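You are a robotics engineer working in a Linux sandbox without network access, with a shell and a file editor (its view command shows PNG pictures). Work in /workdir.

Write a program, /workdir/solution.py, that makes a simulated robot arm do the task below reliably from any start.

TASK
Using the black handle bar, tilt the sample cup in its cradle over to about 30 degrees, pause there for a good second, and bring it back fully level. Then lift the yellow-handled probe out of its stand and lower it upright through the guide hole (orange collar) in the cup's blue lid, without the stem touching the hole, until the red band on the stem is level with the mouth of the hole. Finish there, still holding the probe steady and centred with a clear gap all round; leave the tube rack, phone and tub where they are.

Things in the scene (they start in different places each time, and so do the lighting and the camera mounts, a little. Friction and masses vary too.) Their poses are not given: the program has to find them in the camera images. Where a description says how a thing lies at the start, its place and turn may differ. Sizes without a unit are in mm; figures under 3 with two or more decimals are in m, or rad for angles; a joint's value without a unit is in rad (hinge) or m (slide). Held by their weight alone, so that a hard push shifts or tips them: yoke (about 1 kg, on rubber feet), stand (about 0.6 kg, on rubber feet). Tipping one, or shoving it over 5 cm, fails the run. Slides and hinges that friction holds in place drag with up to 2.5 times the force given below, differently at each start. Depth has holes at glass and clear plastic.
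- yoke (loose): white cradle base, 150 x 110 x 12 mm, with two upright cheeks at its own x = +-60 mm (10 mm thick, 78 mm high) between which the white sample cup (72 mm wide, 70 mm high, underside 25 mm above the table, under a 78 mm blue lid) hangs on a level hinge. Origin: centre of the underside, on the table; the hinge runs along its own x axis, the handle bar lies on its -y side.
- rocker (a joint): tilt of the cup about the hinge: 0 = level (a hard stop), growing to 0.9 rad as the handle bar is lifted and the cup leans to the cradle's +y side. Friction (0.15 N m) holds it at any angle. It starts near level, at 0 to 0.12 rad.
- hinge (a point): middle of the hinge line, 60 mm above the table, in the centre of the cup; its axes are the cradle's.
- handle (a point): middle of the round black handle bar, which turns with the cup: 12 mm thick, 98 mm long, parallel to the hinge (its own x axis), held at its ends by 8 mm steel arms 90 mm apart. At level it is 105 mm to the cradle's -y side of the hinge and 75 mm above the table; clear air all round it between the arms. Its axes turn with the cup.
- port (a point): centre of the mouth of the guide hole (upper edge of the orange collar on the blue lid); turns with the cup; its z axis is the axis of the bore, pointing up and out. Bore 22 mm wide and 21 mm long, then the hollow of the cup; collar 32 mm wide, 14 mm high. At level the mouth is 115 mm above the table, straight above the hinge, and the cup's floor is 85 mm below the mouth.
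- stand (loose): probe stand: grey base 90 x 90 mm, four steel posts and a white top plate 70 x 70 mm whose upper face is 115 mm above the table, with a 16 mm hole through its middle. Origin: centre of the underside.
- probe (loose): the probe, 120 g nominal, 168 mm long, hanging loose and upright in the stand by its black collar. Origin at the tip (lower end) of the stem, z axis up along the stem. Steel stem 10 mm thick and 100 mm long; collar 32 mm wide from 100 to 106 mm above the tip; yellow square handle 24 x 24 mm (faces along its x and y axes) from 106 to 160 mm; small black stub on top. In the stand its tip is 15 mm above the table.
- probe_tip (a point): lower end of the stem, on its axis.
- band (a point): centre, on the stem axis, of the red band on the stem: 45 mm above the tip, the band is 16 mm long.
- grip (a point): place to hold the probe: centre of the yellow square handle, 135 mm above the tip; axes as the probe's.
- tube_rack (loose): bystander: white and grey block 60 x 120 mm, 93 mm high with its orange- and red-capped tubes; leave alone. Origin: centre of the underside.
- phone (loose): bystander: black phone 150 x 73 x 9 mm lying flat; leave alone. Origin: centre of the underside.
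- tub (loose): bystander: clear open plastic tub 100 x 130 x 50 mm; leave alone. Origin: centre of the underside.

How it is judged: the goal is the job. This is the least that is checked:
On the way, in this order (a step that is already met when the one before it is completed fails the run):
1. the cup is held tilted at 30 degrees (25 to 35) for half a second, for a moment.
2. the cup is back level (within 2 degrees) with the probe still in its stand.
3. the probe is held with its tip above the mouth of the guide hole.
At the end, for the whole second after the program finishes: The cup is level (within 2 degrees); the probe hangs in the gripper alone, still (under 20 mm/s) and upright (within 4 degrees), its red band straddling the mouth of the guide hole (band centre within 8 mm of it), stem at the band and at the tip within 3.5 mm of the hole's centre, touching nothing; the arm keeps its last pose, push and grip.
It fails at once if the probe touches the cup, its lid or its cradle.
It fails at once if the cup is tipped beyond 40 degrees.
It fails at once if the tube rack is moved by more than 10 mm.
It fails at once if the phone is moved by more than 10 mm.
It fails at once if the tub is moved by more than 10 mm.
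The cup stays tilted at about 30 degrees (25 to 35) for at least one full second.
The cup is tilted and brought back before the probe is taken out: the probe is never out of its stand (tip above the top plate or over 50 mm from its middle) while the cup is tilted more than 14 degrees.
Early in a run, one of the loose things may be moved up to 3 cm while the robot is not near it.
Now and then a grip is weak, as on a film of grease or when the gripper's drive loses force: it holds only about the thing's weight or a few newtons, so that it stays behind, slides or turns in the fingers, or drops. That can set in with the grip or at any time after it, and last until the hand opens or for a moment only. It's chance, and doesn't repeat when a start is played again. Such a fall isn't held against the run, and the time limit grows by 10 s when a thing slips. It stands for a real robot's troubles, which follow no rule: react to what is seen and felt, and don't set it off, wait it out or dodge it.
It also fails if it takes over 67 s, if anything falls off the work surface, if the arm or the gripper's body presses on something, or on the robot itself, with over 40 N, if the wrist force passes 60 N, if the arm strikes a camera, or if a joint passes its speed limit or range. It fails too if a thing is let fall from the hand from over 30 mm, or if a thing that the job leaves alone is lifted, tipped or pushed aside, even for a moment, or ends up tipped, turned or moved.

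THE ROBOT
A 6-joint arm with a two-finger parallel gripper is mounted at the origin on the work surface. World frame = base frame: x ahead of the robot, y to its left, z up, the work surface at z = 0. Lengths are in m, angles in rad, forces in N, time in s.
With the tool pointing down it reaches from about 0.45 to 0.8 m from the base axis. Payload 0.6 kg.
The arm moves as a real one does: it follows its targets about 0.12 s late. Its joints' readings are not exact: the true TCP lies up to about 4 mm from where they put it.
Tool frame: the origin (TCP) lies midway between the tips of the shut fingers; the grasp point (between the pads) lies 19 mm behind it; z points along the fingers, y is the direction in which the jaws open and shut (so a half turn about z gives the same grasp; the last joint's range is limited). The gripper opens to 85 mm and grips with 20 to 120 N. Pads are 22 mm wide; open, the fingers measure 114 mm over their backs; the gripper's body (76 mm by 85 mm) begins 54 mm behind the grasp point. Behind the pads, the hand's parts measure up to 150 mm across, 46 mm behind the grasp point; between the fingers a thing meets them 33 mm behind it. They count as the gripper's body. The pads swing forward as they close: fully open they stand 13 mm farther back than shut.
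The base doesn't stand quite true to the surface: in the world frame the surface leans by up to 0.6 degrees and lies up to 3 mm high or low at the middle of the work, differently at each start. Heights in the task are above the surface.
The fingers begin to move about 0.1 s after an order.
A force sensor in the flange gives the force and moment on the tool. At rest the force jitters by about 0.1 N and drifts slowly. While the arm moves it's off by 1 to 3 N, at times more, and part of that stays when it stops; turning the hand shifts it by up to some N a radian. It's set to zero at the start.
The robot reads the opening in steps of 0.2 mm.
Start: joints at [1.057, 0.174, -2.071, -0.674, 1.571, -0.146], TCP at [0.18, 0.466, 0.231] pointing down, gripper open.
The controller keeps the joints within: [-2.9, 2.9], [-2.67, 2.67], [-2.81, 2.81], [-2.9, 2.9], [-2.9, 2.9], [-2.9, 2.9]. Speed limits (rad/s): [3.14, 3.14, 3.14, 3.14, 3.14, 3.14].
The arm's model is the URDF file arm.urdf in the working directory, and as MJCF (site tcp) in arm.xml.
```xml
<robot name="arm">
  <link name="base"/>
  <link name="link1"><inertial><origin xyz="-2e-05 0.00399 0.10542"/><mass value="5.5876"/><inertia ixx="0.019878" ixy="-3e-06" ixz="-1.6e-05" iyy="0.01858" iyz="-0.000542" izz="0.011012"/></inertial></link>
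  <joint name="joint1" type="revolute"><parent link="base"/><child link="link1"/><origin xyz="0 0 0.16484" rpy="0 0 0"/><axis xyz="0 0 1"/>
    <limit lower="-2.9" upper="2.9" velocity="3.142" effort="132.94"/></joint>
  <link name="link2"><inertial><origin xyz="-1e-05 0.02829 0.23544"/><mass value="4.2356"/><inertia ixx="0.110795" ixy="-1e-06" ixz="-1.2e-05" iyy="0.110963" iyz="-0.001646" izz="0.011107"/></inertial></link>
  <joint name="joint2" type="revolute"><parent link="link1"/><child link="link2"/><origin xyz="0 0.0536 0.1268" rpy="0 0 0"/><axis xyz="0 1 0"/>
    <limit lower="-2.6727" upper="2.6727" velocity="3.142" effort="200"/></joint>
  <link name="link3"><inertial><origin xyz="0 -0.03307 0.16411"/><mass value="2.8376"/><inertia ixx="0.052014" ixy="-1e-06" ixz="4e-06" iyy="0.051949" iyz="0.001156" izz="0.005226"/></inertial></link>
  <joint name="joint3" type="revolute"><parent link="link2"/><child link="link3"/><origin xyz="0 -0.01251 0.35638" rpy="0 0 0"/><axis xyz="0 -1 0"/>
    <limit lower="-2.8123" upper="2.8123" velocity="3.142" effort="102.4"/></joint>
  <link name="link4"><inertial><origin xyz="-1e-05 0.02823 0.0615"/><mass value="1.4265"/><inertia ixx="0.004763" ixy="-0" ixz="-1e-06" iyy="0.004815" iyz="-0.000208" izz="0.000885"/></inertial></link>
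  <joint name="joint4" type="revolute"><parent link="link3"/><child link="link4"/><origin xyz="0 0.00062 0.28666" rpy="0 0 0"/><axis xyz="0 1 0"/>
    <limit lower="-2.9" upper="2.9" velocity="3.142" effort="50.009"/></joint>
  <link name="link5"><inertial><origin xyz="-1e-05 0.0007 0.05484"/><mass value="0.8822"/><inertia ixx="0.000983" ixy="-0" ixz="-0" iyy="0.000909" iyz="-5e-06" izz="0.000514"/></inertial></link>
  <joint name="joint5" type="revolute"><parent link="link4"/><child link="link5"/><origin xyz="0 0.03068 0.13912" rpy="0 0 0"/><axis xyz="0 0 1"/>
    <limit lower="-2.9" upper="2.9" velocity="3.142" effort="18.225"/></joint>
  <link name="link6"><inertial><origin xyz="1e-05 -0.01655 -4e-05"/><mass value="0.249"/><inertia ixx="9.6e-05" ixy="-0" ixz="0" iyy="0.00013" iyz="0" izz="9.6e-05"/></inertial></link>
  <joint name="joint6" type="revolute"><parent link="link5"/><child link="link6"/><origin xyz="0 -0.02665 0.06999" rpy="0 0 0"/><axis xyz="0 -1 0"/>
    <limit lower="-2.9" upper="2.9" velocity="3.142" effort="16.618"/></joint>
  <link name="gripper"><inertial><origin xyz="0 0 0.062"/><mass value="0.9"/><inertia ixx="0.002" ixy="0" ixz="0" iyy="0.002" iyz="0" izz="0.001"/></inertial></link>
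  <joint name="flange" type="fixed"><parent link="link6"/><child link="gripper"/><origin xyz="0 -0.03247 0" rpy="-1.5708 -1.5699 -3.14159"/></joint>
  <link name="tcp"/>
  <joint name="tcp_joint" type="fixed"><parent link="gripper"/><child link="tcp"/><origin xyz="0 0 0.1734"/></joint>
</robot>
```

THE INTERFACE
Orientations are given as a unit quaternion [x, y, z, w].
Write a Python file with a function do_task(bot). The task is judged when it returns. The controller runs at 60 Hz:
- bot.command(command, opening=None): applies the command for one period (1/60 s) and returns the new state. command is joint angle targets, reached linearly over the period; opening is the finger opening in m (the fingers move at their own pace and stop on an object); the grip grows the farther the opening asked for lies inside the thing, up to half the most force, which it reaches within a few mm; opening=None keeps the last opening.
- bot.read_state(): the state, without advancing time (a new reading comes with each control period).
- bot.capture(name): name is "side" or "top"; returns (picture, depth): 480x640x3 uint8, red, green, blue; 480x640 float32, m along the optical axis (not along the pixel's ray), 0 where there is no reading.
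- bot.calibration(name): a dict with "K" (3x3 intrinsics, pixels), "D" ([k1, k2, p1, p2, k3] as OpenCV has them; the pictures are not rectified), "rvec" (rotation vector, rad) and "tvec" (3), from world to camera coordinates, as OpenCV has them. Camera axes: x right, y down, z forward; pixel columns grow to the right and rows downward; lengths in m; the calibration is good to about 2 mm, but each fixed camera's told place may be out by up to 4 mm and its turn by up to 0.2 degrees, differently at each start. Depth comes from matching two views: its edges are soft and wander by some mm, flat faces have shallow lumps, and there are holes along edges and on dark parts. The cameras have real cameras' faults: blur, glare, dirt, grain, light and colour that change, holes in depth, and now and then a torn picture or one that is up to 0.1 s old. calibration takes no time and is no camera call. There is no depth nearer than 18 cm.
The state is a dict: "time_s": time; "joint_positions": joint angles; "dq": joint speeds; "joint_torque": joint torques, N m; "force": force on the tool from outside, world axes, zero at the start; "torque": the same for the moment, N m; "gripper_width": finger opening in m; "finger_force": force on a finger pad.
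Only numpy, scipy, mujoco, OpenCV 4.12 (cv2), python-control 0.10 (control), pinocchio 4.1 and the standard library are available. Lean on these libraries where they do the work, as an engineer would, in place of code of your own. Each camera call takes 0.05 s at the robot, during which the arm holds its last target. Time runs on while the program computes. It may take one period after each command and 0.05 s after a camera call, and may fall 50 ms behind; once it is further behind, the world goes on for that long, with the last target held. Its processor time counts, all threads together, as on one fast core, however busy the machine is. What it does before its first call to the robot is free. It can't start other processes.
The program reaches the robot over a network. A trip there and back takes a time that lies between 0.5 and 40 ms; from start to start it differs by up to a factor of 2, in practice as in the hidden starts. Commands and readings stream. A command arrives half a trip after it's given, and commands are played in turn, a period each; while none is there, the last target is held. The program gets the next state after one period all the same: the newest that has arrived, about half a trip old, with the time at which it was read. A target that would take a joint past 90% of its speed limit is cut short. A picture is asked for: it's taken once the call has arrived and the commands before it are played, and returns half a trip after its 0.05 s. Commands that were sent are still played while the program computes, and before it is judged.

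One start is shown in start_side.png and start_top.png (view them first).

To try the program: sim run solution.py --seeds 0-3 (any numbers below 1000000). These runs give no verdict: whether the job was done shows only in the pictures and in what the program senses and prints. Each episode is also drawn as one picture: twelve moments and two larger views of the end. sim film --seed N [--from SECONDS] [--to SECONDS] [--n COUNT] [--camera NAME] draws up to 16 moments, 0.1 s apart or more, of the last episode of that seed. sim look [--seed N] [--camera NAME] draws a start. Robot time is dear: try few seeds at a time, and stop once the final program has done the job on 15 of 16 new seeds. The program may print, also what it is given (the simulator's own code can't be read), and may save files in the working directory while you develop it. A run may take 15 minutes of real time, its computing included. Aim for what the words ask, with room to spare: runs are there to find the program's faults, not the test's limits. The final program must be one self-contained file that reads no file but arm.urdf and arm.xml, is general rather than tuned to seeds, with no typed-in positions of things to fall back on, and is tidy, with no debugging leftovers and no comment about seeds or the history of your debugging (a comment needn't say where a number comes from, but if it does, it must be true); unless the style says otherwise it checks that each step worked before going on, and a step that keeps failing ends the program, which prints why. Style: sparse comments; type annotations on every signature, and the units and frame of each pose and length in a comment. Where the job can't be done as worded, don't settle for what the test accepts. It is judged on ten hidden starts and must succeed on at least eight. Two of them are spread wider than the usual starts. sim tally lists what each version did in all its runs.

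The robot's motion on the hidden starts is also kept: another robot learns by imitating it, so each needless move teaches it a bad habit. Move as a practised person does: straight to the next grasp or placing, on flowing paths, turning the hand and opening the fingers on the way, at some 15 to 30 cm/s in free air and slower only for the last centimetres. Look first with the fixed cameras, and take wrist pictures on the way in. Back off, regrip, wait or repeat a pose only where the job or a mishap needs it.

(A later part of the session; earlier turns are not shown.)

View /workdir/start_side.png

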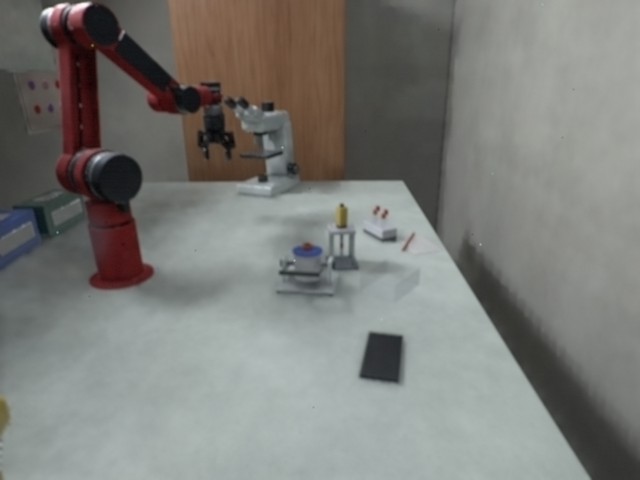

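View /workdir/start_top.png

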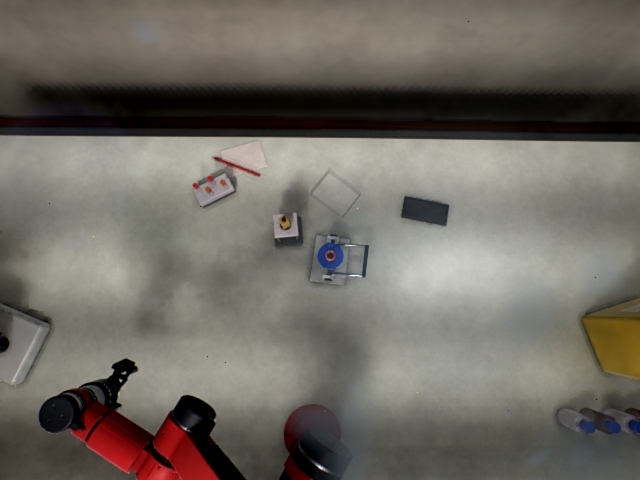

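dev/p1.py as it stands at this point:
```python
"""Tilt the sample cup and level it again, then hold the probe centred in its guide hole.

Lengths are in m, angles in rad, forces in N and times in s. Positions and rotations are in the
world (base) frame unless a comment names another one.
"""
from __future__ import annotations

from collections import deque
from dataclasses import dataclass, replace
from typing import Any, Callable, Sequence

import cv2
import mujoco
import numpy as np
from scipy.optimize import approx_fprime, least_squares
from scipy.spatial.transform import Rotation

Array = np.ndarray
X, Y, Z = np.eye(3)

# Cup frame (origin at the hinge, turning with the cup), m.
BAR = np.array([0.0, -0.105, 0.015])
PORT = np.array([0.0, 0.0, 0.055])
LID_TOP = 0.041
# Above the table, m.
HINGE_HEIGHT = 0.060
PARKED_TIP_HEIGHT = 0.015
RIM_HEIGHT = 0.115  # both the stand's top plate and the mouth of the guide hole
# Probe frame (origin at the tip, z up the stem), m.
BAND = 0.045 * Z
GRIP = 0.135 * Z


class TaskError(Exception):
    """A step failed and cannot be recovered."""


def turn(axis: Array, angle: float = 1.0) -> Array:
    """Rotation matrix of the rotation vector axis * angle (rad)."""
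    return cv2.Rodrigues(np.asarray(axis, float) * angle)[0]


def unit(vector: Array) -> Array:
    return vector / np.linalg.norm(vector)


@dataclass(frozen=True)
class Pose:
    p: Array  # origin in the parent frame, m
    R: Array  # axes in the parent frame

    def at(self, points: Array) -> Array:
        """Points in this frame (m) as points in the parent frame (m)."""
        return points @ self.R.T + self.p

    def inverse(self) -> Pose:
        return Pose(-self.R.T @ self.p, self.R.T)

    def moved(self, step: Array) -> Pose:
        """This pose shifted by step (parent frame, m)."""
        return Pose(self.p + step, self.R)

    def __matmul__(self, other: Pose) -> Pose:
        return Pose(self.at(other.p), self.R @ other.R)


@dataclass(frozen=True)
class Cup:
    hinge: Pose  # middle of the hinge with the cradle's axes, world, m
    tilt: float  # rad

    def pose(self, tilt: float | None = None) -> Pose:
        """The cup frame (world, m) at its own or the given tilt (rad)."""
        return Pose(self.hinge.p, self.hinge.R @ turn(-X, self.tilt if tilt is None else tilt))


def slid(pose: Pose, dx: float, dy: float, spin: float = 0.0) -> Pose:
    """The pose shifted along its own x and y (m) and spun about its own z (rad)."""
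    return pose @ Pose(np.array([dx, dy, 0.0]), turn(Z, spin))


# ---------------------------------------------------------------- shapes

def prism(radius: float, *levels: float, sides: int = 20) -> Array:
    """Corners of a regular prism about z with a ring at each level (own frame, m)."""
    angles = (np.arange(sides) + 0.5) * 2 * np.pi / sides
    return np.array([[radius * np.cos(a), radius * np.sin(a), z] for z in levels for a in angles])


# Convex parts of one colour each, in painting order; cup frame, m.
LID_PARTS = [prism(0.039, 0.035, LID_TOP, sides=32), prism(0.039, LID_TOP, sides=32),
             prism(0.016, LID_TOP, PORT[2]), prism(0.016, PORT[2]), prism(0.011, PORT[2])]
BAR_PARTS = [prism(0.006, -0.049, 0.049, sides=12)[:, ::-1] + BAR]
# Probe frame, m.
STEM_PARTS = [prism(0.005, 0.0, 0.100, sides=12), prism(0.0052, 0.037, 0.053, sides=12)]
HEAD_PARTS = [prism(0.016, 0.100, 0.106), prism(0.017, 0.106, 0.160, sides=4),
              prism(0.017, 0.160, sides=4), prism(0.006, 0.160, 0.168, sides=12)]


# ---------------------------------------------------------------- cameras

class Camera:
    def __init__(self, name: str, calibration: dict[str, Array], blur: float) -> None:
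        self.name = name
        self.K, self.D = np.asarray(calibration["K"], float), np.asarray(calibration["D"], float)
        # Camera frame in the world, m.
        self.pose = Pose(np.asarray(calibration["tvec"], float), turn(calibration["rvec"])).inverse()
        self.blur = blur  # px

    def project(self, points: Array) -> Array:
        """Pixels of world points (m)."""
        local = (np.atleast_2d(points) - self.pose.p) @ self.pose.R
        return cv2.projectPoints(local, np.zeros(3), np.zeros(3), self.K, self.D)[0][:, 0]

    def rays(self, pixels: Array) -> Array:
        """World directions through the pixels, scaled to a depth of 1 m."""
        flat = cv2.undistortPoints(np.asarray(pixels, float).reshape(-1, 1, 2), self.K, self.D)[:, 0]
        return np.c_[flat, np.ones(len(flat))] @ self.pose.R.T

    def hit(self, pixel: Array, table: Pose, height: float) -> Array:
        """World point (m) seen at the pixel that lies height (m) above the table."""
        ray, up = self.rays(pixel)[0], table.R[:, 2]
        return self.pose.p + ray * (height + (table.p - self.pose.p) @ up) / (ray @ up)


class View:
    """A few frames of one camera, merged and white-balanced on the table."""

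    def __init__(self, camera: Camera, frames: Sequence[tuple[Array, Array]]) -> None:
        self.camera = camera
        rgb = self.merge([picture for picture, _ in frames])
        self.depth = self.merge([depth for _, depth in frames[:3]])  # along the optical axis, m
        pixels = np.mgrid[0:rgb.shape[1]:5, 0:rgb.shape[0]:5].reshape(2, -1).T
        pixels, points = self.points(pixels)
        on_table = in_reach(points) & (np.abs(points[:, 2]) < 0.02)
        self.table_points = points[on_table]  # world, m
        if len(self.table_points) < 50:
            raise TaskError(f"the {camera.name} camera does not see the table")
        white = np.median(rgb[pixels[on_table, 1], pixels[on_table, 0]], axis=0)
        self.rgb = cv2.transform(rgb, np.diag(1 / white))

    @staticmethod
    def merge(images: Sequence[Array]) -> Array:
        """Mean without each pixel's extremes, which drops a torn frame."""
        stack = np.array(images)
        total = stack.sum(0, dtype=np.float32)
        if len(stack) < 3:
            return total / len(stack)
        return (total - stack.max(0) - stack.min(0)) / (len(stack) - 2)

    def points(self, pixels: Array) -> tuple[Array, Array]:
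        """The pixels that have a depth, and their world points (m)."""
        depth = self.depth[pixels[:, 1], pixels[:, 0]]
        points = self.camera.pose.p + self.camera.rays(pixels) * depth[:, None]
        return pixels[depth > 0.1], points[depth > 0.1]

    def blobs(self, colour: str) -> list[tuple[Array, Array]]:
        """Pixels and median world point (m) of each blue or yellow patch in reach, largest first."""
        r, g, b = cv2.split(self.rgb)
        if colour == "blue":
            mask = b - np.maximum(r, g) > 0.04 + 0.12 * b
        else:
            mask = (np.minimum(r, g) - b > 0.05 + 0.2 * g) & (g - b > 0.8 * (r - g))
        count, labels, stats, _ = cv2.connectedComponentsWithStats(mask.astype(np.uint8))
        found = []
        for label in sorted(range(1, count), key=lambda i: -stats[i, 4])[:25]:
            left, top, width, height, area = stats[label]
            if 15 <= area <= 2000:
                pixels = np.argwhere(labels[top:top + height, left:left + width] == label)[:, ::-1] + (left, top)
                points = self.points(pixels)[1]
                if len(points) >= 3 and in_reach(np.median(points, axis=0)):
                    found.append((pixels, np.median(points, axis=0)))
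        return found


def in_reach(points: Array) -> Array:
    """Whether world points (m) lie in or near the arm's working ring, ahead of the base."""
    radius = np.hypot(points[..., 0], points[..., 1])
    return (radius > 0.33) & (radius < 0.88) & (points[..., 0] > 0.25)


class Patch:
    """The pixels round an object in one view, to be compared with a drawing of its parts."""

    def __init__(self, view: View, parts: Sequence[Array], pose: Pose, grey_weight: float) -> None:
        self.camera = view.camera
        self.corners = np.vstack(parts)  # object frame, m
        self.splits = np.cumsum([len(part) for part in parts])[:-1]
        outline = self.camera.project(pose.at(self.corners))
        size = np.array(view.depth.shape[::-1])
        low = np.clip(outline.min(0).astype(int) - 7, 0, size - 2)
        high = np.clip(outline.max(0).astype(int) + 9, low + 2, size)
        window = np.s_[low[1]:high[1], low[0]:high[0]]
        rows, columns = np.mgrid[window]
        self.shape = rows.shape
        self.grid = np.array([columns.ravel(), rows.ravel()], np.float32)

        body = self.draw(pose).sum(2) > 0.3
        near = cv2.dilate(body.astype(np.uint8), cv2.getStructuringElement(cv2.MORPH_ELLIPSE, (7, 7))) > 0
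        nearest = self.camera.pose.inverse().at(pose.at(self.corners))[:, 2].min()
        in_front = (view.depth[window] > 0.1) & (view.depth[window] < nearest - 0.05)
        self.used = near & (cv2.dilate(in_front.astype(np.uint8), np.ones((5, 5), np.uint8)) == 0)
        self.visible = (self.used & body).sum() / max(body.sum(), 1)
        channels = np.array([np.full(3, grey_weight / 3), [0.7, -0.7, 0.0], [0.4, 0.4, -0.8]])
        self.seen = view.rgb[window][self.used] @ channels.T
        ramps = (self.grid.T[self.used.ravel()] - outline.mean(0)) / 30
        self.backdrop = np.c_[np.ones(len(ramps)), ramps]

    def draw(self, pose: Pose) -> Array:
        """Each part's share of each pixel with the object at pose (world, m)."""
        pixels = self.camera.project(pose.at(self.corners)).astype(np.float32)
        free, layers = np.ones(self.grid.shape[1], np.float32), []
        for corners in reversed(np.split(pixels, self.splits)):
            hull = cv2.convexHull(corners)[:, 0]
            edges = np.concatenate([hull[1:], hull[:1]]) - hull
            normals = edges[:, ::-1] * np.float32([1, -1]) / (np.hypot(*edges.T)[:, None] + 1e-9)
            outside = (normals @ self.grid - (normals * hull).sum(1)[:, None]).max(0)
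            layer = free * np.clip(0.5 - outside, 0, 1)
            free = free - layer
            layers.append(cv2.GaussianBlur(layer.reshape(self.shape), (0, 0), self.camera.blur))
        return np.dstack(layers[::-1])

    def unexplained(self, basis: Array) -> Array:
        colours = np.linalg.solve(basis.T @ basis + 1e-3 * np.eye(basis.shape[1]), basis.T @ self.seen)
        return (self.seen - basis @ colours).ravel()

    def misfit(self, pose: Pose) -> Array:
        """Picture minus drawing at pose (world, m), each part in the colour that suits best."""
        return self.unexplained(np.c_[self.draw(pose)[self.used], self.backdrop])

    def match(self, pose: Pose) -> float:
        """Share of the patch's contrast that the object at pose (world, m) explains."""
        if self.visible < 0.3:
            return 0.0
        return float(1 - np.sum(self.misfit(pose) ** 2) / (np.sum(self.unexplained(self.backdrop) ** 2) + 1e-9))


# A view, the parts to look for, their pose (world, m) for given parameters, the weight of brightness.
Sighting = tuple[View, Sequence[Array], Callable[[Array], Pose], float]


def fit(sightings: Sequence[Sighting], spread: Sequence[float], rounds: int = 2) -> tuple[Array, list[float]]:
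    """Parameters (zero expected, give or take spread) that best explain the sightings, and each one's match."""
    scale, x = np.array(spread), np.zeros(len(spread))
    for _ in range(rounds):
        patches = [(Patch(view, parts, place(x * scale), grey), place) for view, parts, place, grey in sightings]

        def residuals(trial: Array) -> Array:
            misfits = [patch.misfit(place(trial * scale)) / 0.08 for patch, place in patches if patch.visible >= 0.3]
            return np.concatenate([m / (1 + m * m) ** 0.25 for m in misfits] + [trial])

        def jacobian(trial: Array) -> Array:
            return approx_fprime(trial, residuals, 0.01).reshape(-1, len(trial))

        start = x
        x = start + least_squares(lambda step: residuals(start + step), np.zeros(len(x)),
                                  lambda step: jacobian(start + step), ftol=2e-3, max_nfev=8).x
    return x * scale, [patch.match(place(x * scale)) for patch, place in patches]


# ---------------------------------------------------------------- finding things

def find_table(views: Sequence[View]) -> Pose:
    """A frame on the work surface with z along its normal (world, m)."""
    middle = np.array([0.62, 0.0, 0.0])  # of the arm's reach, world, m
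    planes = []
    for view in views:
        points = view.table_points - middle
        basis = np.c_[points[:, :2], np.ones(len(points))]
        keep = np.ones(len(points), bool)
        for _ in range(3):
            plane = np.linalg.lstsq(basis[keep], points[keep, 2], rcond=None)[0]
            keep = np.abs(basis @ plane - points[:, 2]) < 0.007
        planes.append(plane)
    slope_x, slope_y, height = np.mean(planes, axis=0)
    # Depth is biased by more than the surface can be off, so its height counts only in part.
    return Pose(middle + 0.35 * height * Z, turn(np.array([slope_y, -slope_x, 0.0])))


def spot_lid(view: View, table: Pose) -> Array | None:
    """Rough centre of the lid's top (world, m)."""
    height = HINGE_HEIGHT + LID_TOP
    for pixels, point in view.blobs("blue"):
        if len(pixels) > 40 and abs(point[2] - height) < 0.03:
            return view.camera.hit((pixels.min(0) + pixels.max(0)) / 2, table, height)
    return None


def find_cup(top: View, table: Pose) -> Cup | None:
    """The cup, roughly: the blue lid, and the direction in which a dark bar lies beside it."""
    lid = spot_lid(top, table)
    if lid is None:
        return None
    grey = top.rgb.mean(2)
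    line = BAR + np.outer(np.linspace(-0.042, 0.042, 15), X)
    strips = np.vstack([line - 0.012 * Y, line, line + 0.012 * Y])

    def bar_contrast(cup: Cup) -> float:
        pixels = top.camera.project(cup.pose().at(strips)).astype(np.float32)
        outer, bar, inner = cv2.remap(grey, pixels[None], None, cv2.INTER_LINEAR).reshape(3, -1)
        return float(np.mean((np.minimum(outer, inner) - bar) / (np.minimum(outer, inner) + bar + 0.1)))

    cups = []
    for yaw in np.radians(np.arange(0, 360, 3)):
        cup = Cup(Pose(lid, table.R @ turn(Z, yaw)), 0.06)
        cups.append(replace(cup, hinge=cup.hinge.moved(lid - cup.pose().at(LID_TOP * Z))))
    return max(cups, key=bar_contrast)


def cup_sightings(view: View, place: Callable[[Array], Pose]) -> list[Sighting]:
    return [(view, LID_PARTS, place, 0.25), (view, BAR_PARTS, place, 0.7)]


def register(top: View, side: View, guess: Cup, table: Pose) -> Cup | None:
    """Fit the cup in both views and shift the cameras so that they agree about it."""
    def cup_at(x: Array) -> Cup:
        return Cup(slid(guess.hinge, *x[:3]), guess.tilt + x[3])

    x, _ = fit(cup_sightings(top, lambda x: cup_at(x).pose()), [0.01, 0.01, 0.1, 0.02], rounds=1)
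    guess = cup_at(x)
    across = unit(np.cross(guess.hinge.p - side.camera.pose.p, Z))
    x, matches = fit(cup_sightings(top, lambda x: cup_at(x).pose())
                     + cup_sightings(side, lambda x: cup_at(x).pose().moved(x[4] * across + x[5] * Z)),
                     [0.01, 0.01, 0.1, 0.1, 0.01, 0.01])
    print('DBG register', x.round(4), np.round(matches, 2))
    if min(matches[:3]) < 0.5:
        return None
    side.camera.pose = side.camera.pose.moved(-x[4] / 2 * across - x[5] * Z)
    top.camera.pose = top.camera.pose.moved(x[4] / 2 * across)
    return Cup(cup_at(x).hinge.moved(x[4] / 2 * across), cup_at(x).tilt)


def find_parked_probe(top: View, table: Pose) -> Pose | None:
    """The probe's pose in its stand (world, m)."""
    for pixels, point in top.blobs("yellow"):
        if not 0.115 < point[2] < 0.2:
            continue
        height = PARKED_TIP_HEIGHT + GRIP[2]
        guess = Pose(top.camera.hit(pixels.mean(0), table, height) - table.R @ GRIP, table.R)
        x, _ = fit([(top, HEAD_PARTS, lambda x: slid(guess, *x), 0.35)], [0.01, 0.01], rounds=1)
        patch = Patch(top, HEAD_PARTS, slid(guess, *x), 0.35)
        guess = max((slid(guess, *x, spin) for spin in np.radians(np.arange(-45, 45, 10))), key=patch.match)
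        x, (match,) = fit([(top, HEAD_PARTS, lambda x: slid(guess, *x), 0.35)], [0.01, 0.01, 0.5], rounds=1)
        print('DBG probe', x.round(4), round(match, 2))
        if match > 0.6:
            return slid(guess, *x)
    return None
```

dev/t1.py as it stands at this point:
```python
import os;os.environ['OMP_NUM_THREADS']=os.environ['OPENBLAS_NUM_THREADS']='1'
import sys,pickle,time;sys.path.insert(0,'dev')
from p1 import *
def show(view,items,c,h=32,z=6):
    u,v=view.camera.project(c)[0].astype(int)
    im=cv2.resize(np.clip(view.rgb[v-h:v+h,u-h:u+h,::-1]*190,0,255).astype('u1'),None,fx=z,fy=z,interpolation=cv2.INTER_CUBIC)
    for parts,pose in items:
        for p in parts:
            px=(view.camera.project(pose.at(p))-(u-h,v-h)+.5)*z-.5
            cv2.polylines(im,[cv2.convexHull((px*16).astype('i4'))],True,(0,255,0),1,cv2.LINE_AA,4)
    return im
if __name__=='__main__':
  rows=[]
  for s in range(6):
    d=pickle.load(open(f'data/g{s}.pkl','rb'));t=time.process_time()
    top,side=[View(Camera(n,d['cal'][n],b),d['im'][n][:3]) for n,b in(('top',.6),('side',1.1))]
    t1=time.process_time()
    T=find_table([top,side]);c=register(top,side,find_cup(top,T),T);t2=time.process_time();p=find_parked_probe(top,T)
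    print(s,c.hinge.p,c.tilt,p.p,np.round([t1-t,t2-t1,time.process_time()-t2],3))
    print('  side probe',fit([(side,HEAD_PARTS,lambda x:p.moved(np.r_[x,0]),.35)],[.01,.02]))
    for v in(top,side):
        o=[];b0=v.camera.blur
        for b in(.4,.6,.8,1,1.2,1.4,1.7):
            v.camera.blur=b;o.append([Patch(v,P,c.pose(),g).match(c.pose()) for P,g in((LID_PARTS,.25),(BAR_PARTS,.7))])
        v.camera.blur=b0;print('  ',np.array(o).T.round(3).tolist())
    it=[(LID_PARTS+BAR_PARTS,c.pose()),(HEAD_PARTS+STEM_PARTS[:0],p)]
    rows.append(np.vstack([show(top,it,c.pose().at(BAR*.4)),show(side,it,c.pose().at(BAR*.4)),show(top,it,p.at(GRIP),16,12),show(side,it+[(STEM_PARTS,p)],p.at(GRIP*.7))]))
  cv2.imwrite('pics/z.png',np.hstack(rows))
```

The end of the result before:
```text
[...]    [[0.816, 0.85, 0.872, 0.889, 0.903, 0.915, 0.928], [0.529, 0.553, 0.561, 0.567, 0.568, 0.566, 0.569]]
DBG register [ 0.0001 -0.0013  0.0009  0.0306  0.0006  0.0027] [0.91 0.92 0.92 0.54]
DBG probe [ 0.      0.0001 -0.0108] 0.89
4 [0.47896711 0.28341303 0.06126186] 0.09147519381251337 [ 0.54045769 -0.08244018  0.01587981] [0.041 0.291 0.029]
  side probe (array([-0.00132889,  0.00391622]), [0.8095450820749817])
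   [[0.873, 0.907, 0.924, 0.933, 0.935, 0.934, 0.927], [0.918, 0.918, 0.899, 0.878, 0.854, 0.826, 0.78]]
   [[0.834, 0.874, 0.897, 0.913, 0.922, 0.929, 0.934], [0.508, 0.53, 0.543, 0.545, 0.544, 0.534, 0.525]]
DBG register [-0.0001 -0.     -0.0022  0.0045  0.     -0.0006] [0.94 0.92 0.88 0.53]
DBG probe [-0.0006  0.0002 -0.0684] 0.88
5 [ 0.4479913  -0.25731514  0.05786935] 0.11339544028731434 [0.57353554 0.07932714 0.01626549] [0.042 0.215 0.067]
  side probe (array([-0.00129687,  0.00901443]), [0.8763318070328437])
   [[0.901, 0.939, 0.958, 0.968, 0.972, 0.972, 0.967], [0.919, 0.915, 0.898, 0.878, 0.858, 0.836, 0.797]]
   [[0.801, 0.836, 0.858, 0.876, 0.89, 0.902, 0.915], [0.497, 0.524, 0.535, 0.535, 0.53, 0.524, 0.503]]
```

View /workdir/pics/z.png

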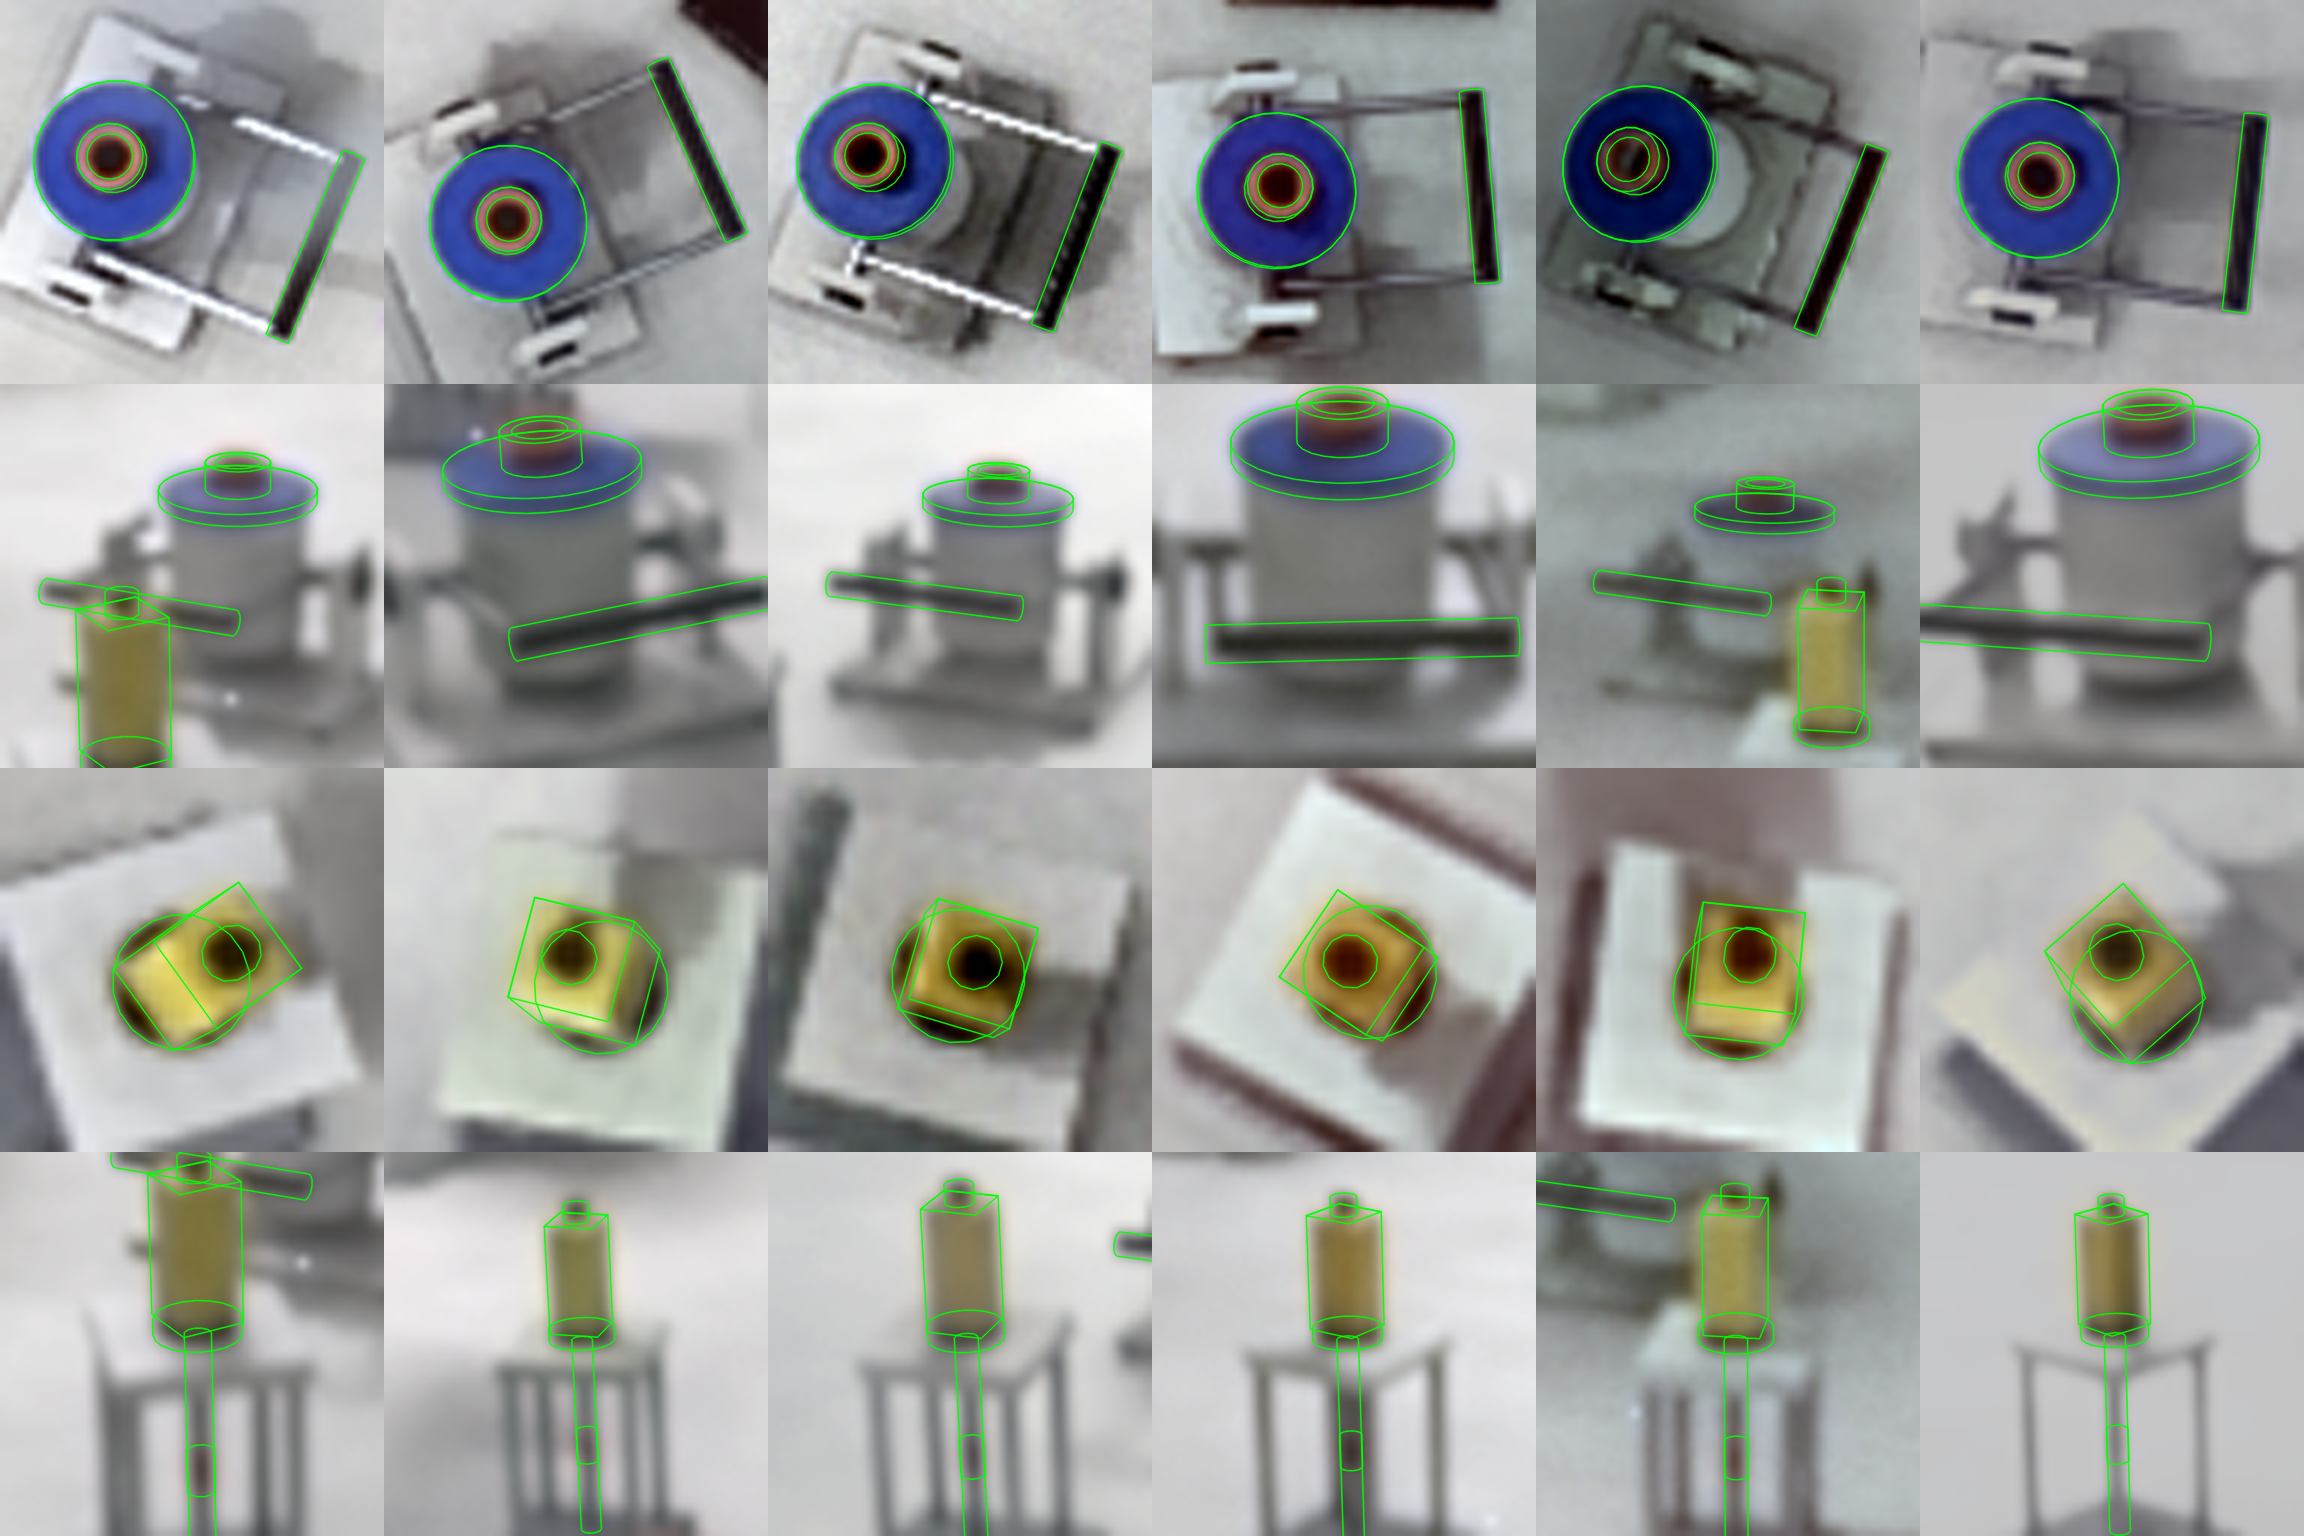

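```bash
cd /workdir; python - <<'E'
s=open('dev/p1.py').read()
s=s.replace('''calibration: dict[str, Array], blur: float)''','''calibration: dict[str, Array], blur: tuple[float, float])''').replace("self.blur = blur  # px","self.blur = blur  # of brightness and of colour, px")
s=s.replace('''layers.append(cv2.GaussianBlur(layer.reshape(self.shape), (0, 0), self.camera.blur))''','''layers.append(layer.reshape(self.shape))''')
a=s.index("    def unexplained");b=s.index("# A view, the parts")
s=s[:a]+'''    @staticmethod
    def unexplained(seen: Array, basis: Array) -> Array:
        colours = np.linalg.solve(basis.T @ basis + 1e-3 * np.eye(basis.shape[1]), basis.T @ seen)
        return (seen - basis @ colours).ravel()

    def misfit(self, pose: Pose) -> Array:
        """Picture minus drawing at pose (world, m), each part in the colour that suits best."""
        sharp, misfits = self.draw(pose), []
        for seen, blur in zip((self.seen[:, :1], self.seen[:, 1:]), self.camera.blur):
            layers = cv2.GaussianBlur(sharp, (0, 0), blur)[self.used]
            misfits.append(self.unexplained(seen, np.column_stack([layers, self.backdrop])))
        return np.concatenate(misfits)

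    def match(self, pose: Pose) -> float:
        """Share of the patch's contrast that the object at pose (world, m) explains."""
        if self.visible < 0.3:
            return 0.0
        contrast = np.sum(self.unexplained(self.seen, self.backdrop) ** 2)
        return float(1 - np.sum(self.misfit(pose) ** 2) / (contrast + 1e-9))


'''+s[b:]
s=s.replace('''        self.seen = view.rgb[window][self.used] @ channels.T
''','''        rgb = view.rgb[window][self.used]
        self.seen = np.c_[grey_weight * (rgb @ [0.3, 0.59, 0.11]) ** GAMMA, rgb @ [0.7, -0.7, 0.0], rgb @ [0.4, 0.4, -0.8]]
''').replace('''        channels = np.array([np.full(3, grey_weight / 3), [0.7, -0.7, 0.0], [0.4, 0.4, -0.8]])
''','').replace("X, Y, Z = np.eye(3)\n","X, Y, Z = np.eye(3)\nGAMMA = 1.0\n")
open('dev/p1.py','w').write(s)
s=open('dev/t1.py').read()
s=s.replace("(('top',.6),('side',1.1))","(('top',(.5,1.4)),('side',(1.2,2.2)))").replace("for b in(.4,.6,.8,1,1.2,1.4,1.7)","for b in(1,1.4,1.8,2.2,2.6,3)").replace("v.camera.blur=b;","v.camera.blur=(b0[0],b);").replace("np.array(o).T.round","np.array(o).T[0].round").replace("  rows=[]","  import p1;p1.GAMMA=float(sys.argv[1]);rows=[]")
open('dev/t1.py','w').write(s)
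E
python dev/t1.py 1; python dev/t1.py 2 | grep -v '^   '
```

```text
DBG register [-0.      0.0002  0.0004 -0.0051 -0.0037  0.0011] [0.95 0.76 0.92 0.55]
DBG probe [ 0.0002  0.0001 -0.0163] 0.94
0 [0.5195492  0.12169631 0.06180161] -0.0022224328676109205 [ 0.50043035 -0.2423089   0.01413783] [0.057 0.251 0.049]
  side probe (array([-5.72315605e-05,  3.93508502e-03]), [0.8232464918590676])
   [0.936, 0.946, 0.943, 0.935, 0.926, 0.914]
   [0.887, 0.906, 0.918, 0.923, 0.924, 0.921]
DBG register [-0.     -0.      0.0014  0.0026  0.0042 -0.0044] [0.98 0.92 0.92 0.71]
DBG probe [-0.0001 -0.0001 -0.0451] 0.89
1 [ 0.55104294 -0.15033982  0.05869779] 0.09042983790079595 [0.50400657 0.12177103 0.01447498] [0.036 0.318 0.049]
  side probe (array([-4.70000106e-05,  4.62043580e-03]), [0.8780670371446611])
   [0.97, 0.977, 0.973, 0.965, 0.956, 0.945]
   [0.863, 0.893, 0.912, 0.92, 0.923, 0.922]
DBG register [ 0.0001 -0.0009 -0.0048  0.024  -0.0039 -0.0001] [0.96 0.65 0.87 0.61]
DBG probe [-0.0001  0.0002 -0.0093] 0.85
2 [0.56802967 0.2025537  0.0612074 ] 0.07974744171738866 [ 0.44045377 -0.07328043  0.01320178] [0.024 0.21  0.037]
  side probe (array([ 0.00021233, -0.00077026]), [0.9315177862426749])
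   [0.955, 0.963, 0.956, 0.942, 0.924, 0.902]
   [0.846, 0.858, 0.865, 0.868, 0.869, 0.869]
DBG register [-0.     -0.0001 -0.0002  0.0053  0.0007 -0.0044] [0.95 0.92 0.94 0.58]
DBG probe [-0.0001  0.0002 -0.072 ] 0.94
3 [ 0.57126418 -0.25680982  0.05870642] 0.0802770698892832 [0.43775097 0.0632066  0.01229828] [0.027 0.393 0.037]
  side probe (array([0.00040103, 0.002985  ]), [0.9563913044086463])
   [0.937, 0.948, 0.946, 0.937, 0.925, 0.909]
   [0.892, 0.918, 0.935, 0.944, 0.947, 0.945]
DBG register [-0.     -0.0005  0.0009  0.0111  0.0007  0.0059] [0.94 0.92 0.92 0.56]
DBG probe [-0.0001  0.0001 -0.0414] 0.91
4 [0.47943231 0.28476608 0.06125837] 0.05771070781933944 [ 0.54056572 -0.08223593  0.01587898] [0.027 0.253 0.039]
  side probe (array([-0.00206424, -0.00181281]), [0.8534956685152351])
   [0.937, 0.942, 0.934, 0.922, 0.907, 0.889]
   [0.891, 0.905, 0.912, 0.915, 0.915, 0.914]
DBG register [-0.     -0.0001 -0.0022  0.0037  0.0003 -0.0012] [0.98 0.92 0.93 0.53]
DBG probe [-0.0006  0.0001 -0.0969] 0.9
5 [ 0.44785305 -0.25731612  0.05786904] 0.11516310121727708 [0.57358753 0.07930275 0.01626525] [0.026 0.23  0.047]
  side probe (array([-0.00129239,  0.01061903]), [0.9079163554087575])
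   [0.969, 0.975, 0.97, 0.961, 0.952, 0.94]
   [0.882, 0.906, 0.921, 0.929, 0.931, 0.93]
DBG register [-0.      0.0001 -0.0008 -0.0044 -0.0037  0.0011] [0.91 0.75 0.89 0.46]
DBG probe [ 0.0002 -0.0003 -0.0224] 0.89
0 [0.51955061 0.12174562 0.06180196] -0.0025985920120651642 [ 0.50031084 -0.24216715  0.0141391 ] [0.027 0.154 0.031]
  side probe (array([0.00014495, 0.00219027]), [0.7338185749199572])
DBG register [-0.     -0.      0.0019  0.0009  0.0043 -0.0046] [0.97 0.9  0.89 0.58]
DBG probe [-0.     -0.     -0.0648] 0.81
1 [ 0.55118588 -0.15054173  0.0586966 ] 0.09375987768716788 [0.50394087 0.1218294  0.01447571] [0.022 0.219 0.025]
  side probe (array([-0.00011102,  0.00404527]), [0.8033286131905341])
DBG register [ 0.     -0.001  -0.0066  0.0259 -0.0038 -0.0012] [0.94 0.39 0.84 0.5 ]
DBG probe [-0.0002  0.0001  0.0008] 0.81
Traceback (most recent call last):
  File "/workdir/dev/t1.py", line 19, in <module>
    print(s,c.hinge.p,c.tilt,p.p,np.round([t1-t,t2-t1,time.process_time()-t2],3))
            ^^^^^^^
AttributeError: 'NoneType' object has no attribute 'hinge'
```

```bash
cd /workdir; sed -i '/^GAMMA/d; s/ \*\* GAMMA//' dev/p1.py
cat > dev/p2.py <<'E'


# ---------------------------------------------------------------- the arm

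RATE = 60  # Hz
HAND_DOWN = np.diag([1.0, -1.0, -1.0])  # hand axes in the frame of an upright thing held from above


class Arm:
    def __init__(self, bot: Any) -> None:
        self.model = mujoco.MjModel.from_xml_path("arm.xml")
        self.data = mujoco.MjData(self.model)
        self.bot = bot
        self.state = bot.read_state()
        self.joints = np.array(self.state["joint_positions"])
        self.goal = self.forward(self.joints)
        self.opening = 0.085

    def forward(self, joints: Array) -> Pose:
        self.data.qpos[:] = joints
        mujoco.mj_kinematics(self.model, self.data)
        axes = self.data.site_xmat[0].reshape(3, 3).copy()
        return Pose(self.data.site_xpos[0] - 0.019 * axes[:, 2], axes)

    def solve(self, pose: Pose, joints: Array) -> Array:
        jacobian = np.zeros((6, 6))
        for _ in range(20):
            now = self.forward(joints)
            error = np.r_[pose.p - now.p, Rotation.from_matrix(pose.R @ now.R.T).as_rotvec()]
            if np.abs(error).max() < 2e-5:
                break
            mujoco.mj_comPos(self.model, self.data)
            mujoco.mj_jacSite(self.model, self.data, jacobian[:3], jacobian[3:], 0)
            joints = joints + np.linalg.solve(jacobian.T @ jacobian + 1e-5 * np.eye(6), jacobian.T @ error)
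        return joints

    def hand(self) -> Pose:
        return self.forward(self.state["joint_positions"])

    def step(self, pose: Pose) -> None:
        self.goal, self.joints = pose, self.solve(pose, self.joints)
        self.state = self.bot.command(self.joints, self.opening)

    def hold(self, t):
        for _ in range(int(t*RATE)): self.step(self.goal)

    def move(self, *legs):
        start = last = self.goal
        plan, begin, ramp = [], 0.0, 0.45
        for pose, speed in legs:
            spin = Rotation.from_matrix(pose.R @ last.R.T).as_rotvec()
            cruise = max(np.linalg.norm(pose.p - last.p) / speed, np.linalg.norm(spin) / 1.2, 0.2)
            plan.append((begin, cruise, pose.p - last.p, spin))
            begin, last = begin + cruise, pose
        for tick in range(1, int((begin + ramp) * RATE) + 2):
            p, R = start.p, start.R
            for t0, cruise, shift, spin in plan:
                share = progress(tick / RATE - t0, cruise, ramp)
                p, R = p + share * shift, turn(spin, share) @ R
            self.step(Pose(p, R))


def progress(t: float, cruise: float, ramp: float) -> float:
    def run(s: float) -> float:
        u = min(max(s / ramp, 0.0), 1.0)
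        return ramp * (u ** 3 - u ** 4 / 2) + max(s - ramp, 0.0)
    return (run(t) - run(t - cruise)) / cruise


def do_task(bot):
    cv2.setNumThreads(1)
    arm = Arm(bot)
    cams = [Camera(n, bot.calibration(n), b) for n, b in (("top", (.5, 1.4)), ("side", (1.2, 2.5)))]
    def look(tag, n=3):
        bot.tag = tag
        return [View(c, [bot.capture(c.name) for _ in range(n)]) for c in cams]
    def close(w, v=.04):
        while arm.opening > w:
            arm.opening -= v / RATE; arm.step(arm.goal)
        arm.hold(.4)
    top, side = look('start')
    table = find_table([top, side]); cup = register(top, side, find_cup(top, table), table); probe = find_parked_probe(top, table)
    bot.note(table=table, cup=cup, probe=probe, cams=cams)
    g = Pose(cup.pose().at(BAR), cup.pose().R @ HAND_DOWN)
    if g.R[:, 0] @ arm.goal.R[:, 0] < 0: g = slid(g, 0, 0, np.pi)
    print(arm.goal.R.round(2))
    arm.opening = .04
    arm.move((g.moved(.16 * Z), .28), (g.moved(.11 * Z), .2))
    look('hover', 1)
    arm.move((g, .15)); arm.hold(.3); close(.006)
    rel = cup.pose().inverse() @ g
    def swing(a, b):
        for k in range(1, 115): arm.step(cup.pose(a + (b - a) * progress(k / 60, 1.4, .5)) @ rel)
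    look('grasp', 1)
    swing(cup.tilt, .5236); arm.hold(.3); look('tilt'); arm.hold(.6); swing(.5236, -0.01); arm.hold(.3); look('level', 1)
    arm.opening = .05; arm.hold(.3)
    pg = max((slid(probe @ Pose(GRIP, HAND_DOWN), 0, 0, k * np.pi / 2) for k in range(4)), key=lambda p: p.R[:, 0] @ g.R[:, 0])
    arm.move((arm.goal.moved(.16 * Z), .25), (pg.moved(.075 * Z), .25))
    look('phover')
    arm.move((pg, .12)); arm.hold(.3); close(.012)
    look('pgrasp', 1)
    h = Pose(cup.pose(0).at(PORT + GRIP + .02 * Z), (cup.pose(0) @ rel).R)
    arm.move((pg.moved(.15 * table.R[:, 2]), .15), (h.moved(.02 * Z), .22), (h, .1)); arm.hold(.3)
    look('above', 5); arm.hold(.5)
E
cat > dev/wrap.py <<'E'


import pickle as _pk
_task = do_task
def _plain(o):
    if isinstance(o, (list, tuple)): return [_plain(a) for a in o]
    if isinstance(o, (Pose, Cup, Camera)): return {k: _plain(v) for k, v in vars(o).items()}
    return o
class _Bot:
    def __init__(s, b): s.b = b; s.log = []; s.caps = []; s.tag = ''; s.notes = {}
    def command(s, q, opening=None):
        r = s.b.command(q, opening); s.log.append((np.array(q), opening, r)); return r
    def read_state(s): return s.b.read_state()
    def calibration(s, n): return s.b.calibration(n)
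    def capture(s, n):
        r = s.b.capture(n); s.caps.append((s.tag, n, s.b.read_state(), r)); return r
    def note(s, **k): s.notes.update({a: _plain(b) for a, b in k.items()})
def do_task(bot):
    global _B
    _B = b = _Bot(bot)
    try: _task(b)
    finally:
        cal = {n: bot.calibration(n) for n in ('side', 'top')}
        f = 'data/r_%d.pkl' % int(abs(cal['top']['tvec'][0]) * 1e7); print('FILE', f)
        _pk.dump(dict(cal=cal, log=b.log, caps=b.caps, notes=b.notes), open(f, 'wb'))
E
cat > dev/run.sh <<'E'
cd /workdir; cat ${SRC:-dev/p1.py dev/p2.py} dev/wrap.py > dev/prog.py
sim run dev/prog.py --seeds $1 | tee -a dev/all.log | tee dev/last.log | grep -v FILE
awk '/^seed/{s=$2;sub(":","",s)} /FILE/{print "mv "$2" data/s"s".pkl"}' dev/last.log | sh
E
sh dev/run.sh 6-8; df -h . | tail -1; python -c "import matplotlib"
```

```text
seed 6: stopped at 21.71 s: the program stopped with an error, or used up its computing time (21.71 s, 0.19 s of it while the program computed)
  peaks (forces smoothed over 0.04 s; joint_speed as a share of its limit): {'wrist_N': 6.78, 'joint_speed': 0.33}
  printed:
    Traceback (most recent call last):
      File "/workdir/dev/prog.py", line 482, in do_task
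        _pk.dump(dict(cal=cal, log=b.log, caps=b.caps, notes=b.notes), open(f, 'wb'))
        ~~~~~~~~^^^^^^^^^^^^^^^^^^^^^^^^^^^^^^^^^^^^^^^^^^^^^^^^^^^^^^^^^^^^^^^^^^^^^
    OSError: [Errno 27] File too large
    DBG register [-0.      0.0004  0.0008 -0.011   0.0034 -0.0014] [0.95 0.94 0.93 0.07]
    DBG probe [ 0.0002 -0.0002 -0.1049] 0.9
    [[ 0.36  0.93 -0.01]
     [ 0.93 -0.36 -0.01]
     [-0.01 -0.   -1.  ]]
seed 7: stopped at 22.45 s: the program stopped with an error, or used up its computing time (22.45 s, 0.14 s of it while the program computed)
  peaks (forces smoothed over 0.04 s; joint_speed as a share of its limit): {'wrist_N': 12.3, 'joint_speed': 0.39}
  printed:
    Traceback (most recent call last):
      File "/workdir/dev/prog.py", line 482, in do_task
        _pk.dump(dict(cal=cal, log=b.log, caps=b.caps, notes=b.notes), open(f, 'wb'))
        ~~~~~~~~^^^^^^^^^^^^^^^^^^^^^^^^^^^^^^^^^^^^^^^^^^^^^^^^^^^^^^^^^^^^^^^^^^^^^
    OSError: [Errno 27] File too large
    DBG register [-0.     -0.0001 -0.0018  0.0029 -0.0006  0.0024] [0.96 0.94 0.95 0.63]
    DBG probe [ 0.0002 -0.      0.0494] 0.93
    [[ 0.36  0.93 -0.01]
     [ 0.93 -0.36 -0.02]
     [-0.02 -0.   -1.  ]]
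seed 8: stopped at 22.17 s: the program stopped with an error, or used up its computing time (22.17 s, 0.27 s of it while the program computed)
  peaks (forces smoothed over 0.04 s; joint_speed as a share of its limit): {'wrist_N': 5.27, 'joint_speed': 0.33}
  printed:
    Traceback (most recent call last):
      File "/workdir/dev/prog.py", line 482, in do_task
        _pk.dump(dict(cal=cal, log=b.log, caps=b.caps, notes=b.notes), open(f, 'wb'))
        ~~~~~~~~^^^^^^^^^^^^^^^^^^^^^^^^^^^^^^^^^^^^^^^^^^^^^^^^^^^^^^^^^^^^^^^^^^^^^
    OSError: [Errno 27] File too large
    DBG register [-0.0001  0.      0.0002 -0.0019 -0.0024 -0.0008] [0.96 0.93 0.94 0.68]
    DBG probe [ 0.0001 -0.0002  0.0027] 0.88
    [[ 0.36  0.93 -0.01]
     [ 0.93 -0.36 -0.02]
     [-0.02 -0.   -1.  ]]
seed 6 drawn, picture: /workdir/pics/film_9_6.png
seed 7 drawn, picture: /workdir/pics/film_9_7.png
seed 8 drawn, picture: /workdir/pics/film_9_8.png
3 run
/dev/vda        252G  2.3G   79G   3% /
```

```bash
cd /workdir; ls -l data; rm -f data/s[678].pkl data/r_*; python - <<'E'
s=open('dev/wrap.py').read()
s=s.replace("caps=b.caps,","caps=[(t, n, st, (im[110:380, 150:490].copy(), (de[110:380, 150:490] * 1e4).clip(0, 65535).astype('u2'))) for t, n, st, (im, de) in b.caps[:80]],")
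open('dev/wrap.py','w').write(s)
E
cat > dev/ld.py <<'E'
import pickle,numpy as np,cv2
def load(s):
    d=pickle.load(open(f'/workdir/data/s{s}.pkl','rb'));c=[]
    for t,n,st,(im,de) in d['caps']:
        I=np.zeros((480,640,3),'u1');D=np.zeros((480,640),'f4');I[110:380,150:490]=im;D[110:380,150:490]=de/1e4;c.append((t,n,st,(I,D)))
    d['caps']=c;return d
def plot(t,ys,name,W=1800,H=220):
    ys=np.array(ys).reshape(len(t),-1);im=np.full((H,W,3),255,'u1');lo,hi=ys.min(),ys.max()+1e-9
    fx=lambda a:(a-t[0])/(t[-1]-t[0])*(W-1);fy=lambda a:(hi-a)/(hi-lo)*(H-10)+5
    for k in range(int(t[0])+1,int(t[-1])+1):cv2.line(im,(int(fx(k)),0),(int(fx(k)),H),(225,)*3);cv2.putText(im,str(k),(int(fx(k)),H-3),0,.4,(0,0,0))
    cv2.line(im,(0,int(fy(0))),(W,int(fy(0))),(170,)*3)
    for y,c in zip(ys.T,[(0,0,255),(0,160,0),(255,0,0),(200,0,200),(0,180,220),(0,0,0)]):cv2.polylines(im,[np.c_[fx(t),fy(y)].astype('i4')],False,c,1,cv2.LINE_AA)
    cv2.putText(im,f'{name} [{lo:.2f},{hi:.2f}]',(5,15),0,.55,(0,0,0));im[-1]=0;return im
E
```

View /workdir/pics/film_9_6.png

```text
total 297432
-rw-r--r-- 1 agent agent 17205278 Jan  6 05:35 g0.pkl
-rw-r--r-- 1 agent agent 17205278 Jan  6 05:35 g1.pkl
-rw-r--r-- 1 agent agent 17205278 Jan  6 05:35 g2.pkl
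-rw-r--r-- 1 agent agent 17205278 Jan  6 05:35 g3.pkl
-rw-r--r-- 1 agent agent 17205278 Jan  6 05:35 g4.pkl
-rw-r--r-- 1 agent agent 17205278 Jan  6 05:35 g5.pkl
-rw-r--r-- 1 agent agent 67108864 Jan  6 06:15 s6.pkl
-rw-r--r-- 1 agent agent 67108864 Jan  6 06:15 s7.pkl
-rw-r--r-- 1 agent agent 67108864 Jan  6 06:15 s8.pkl
```

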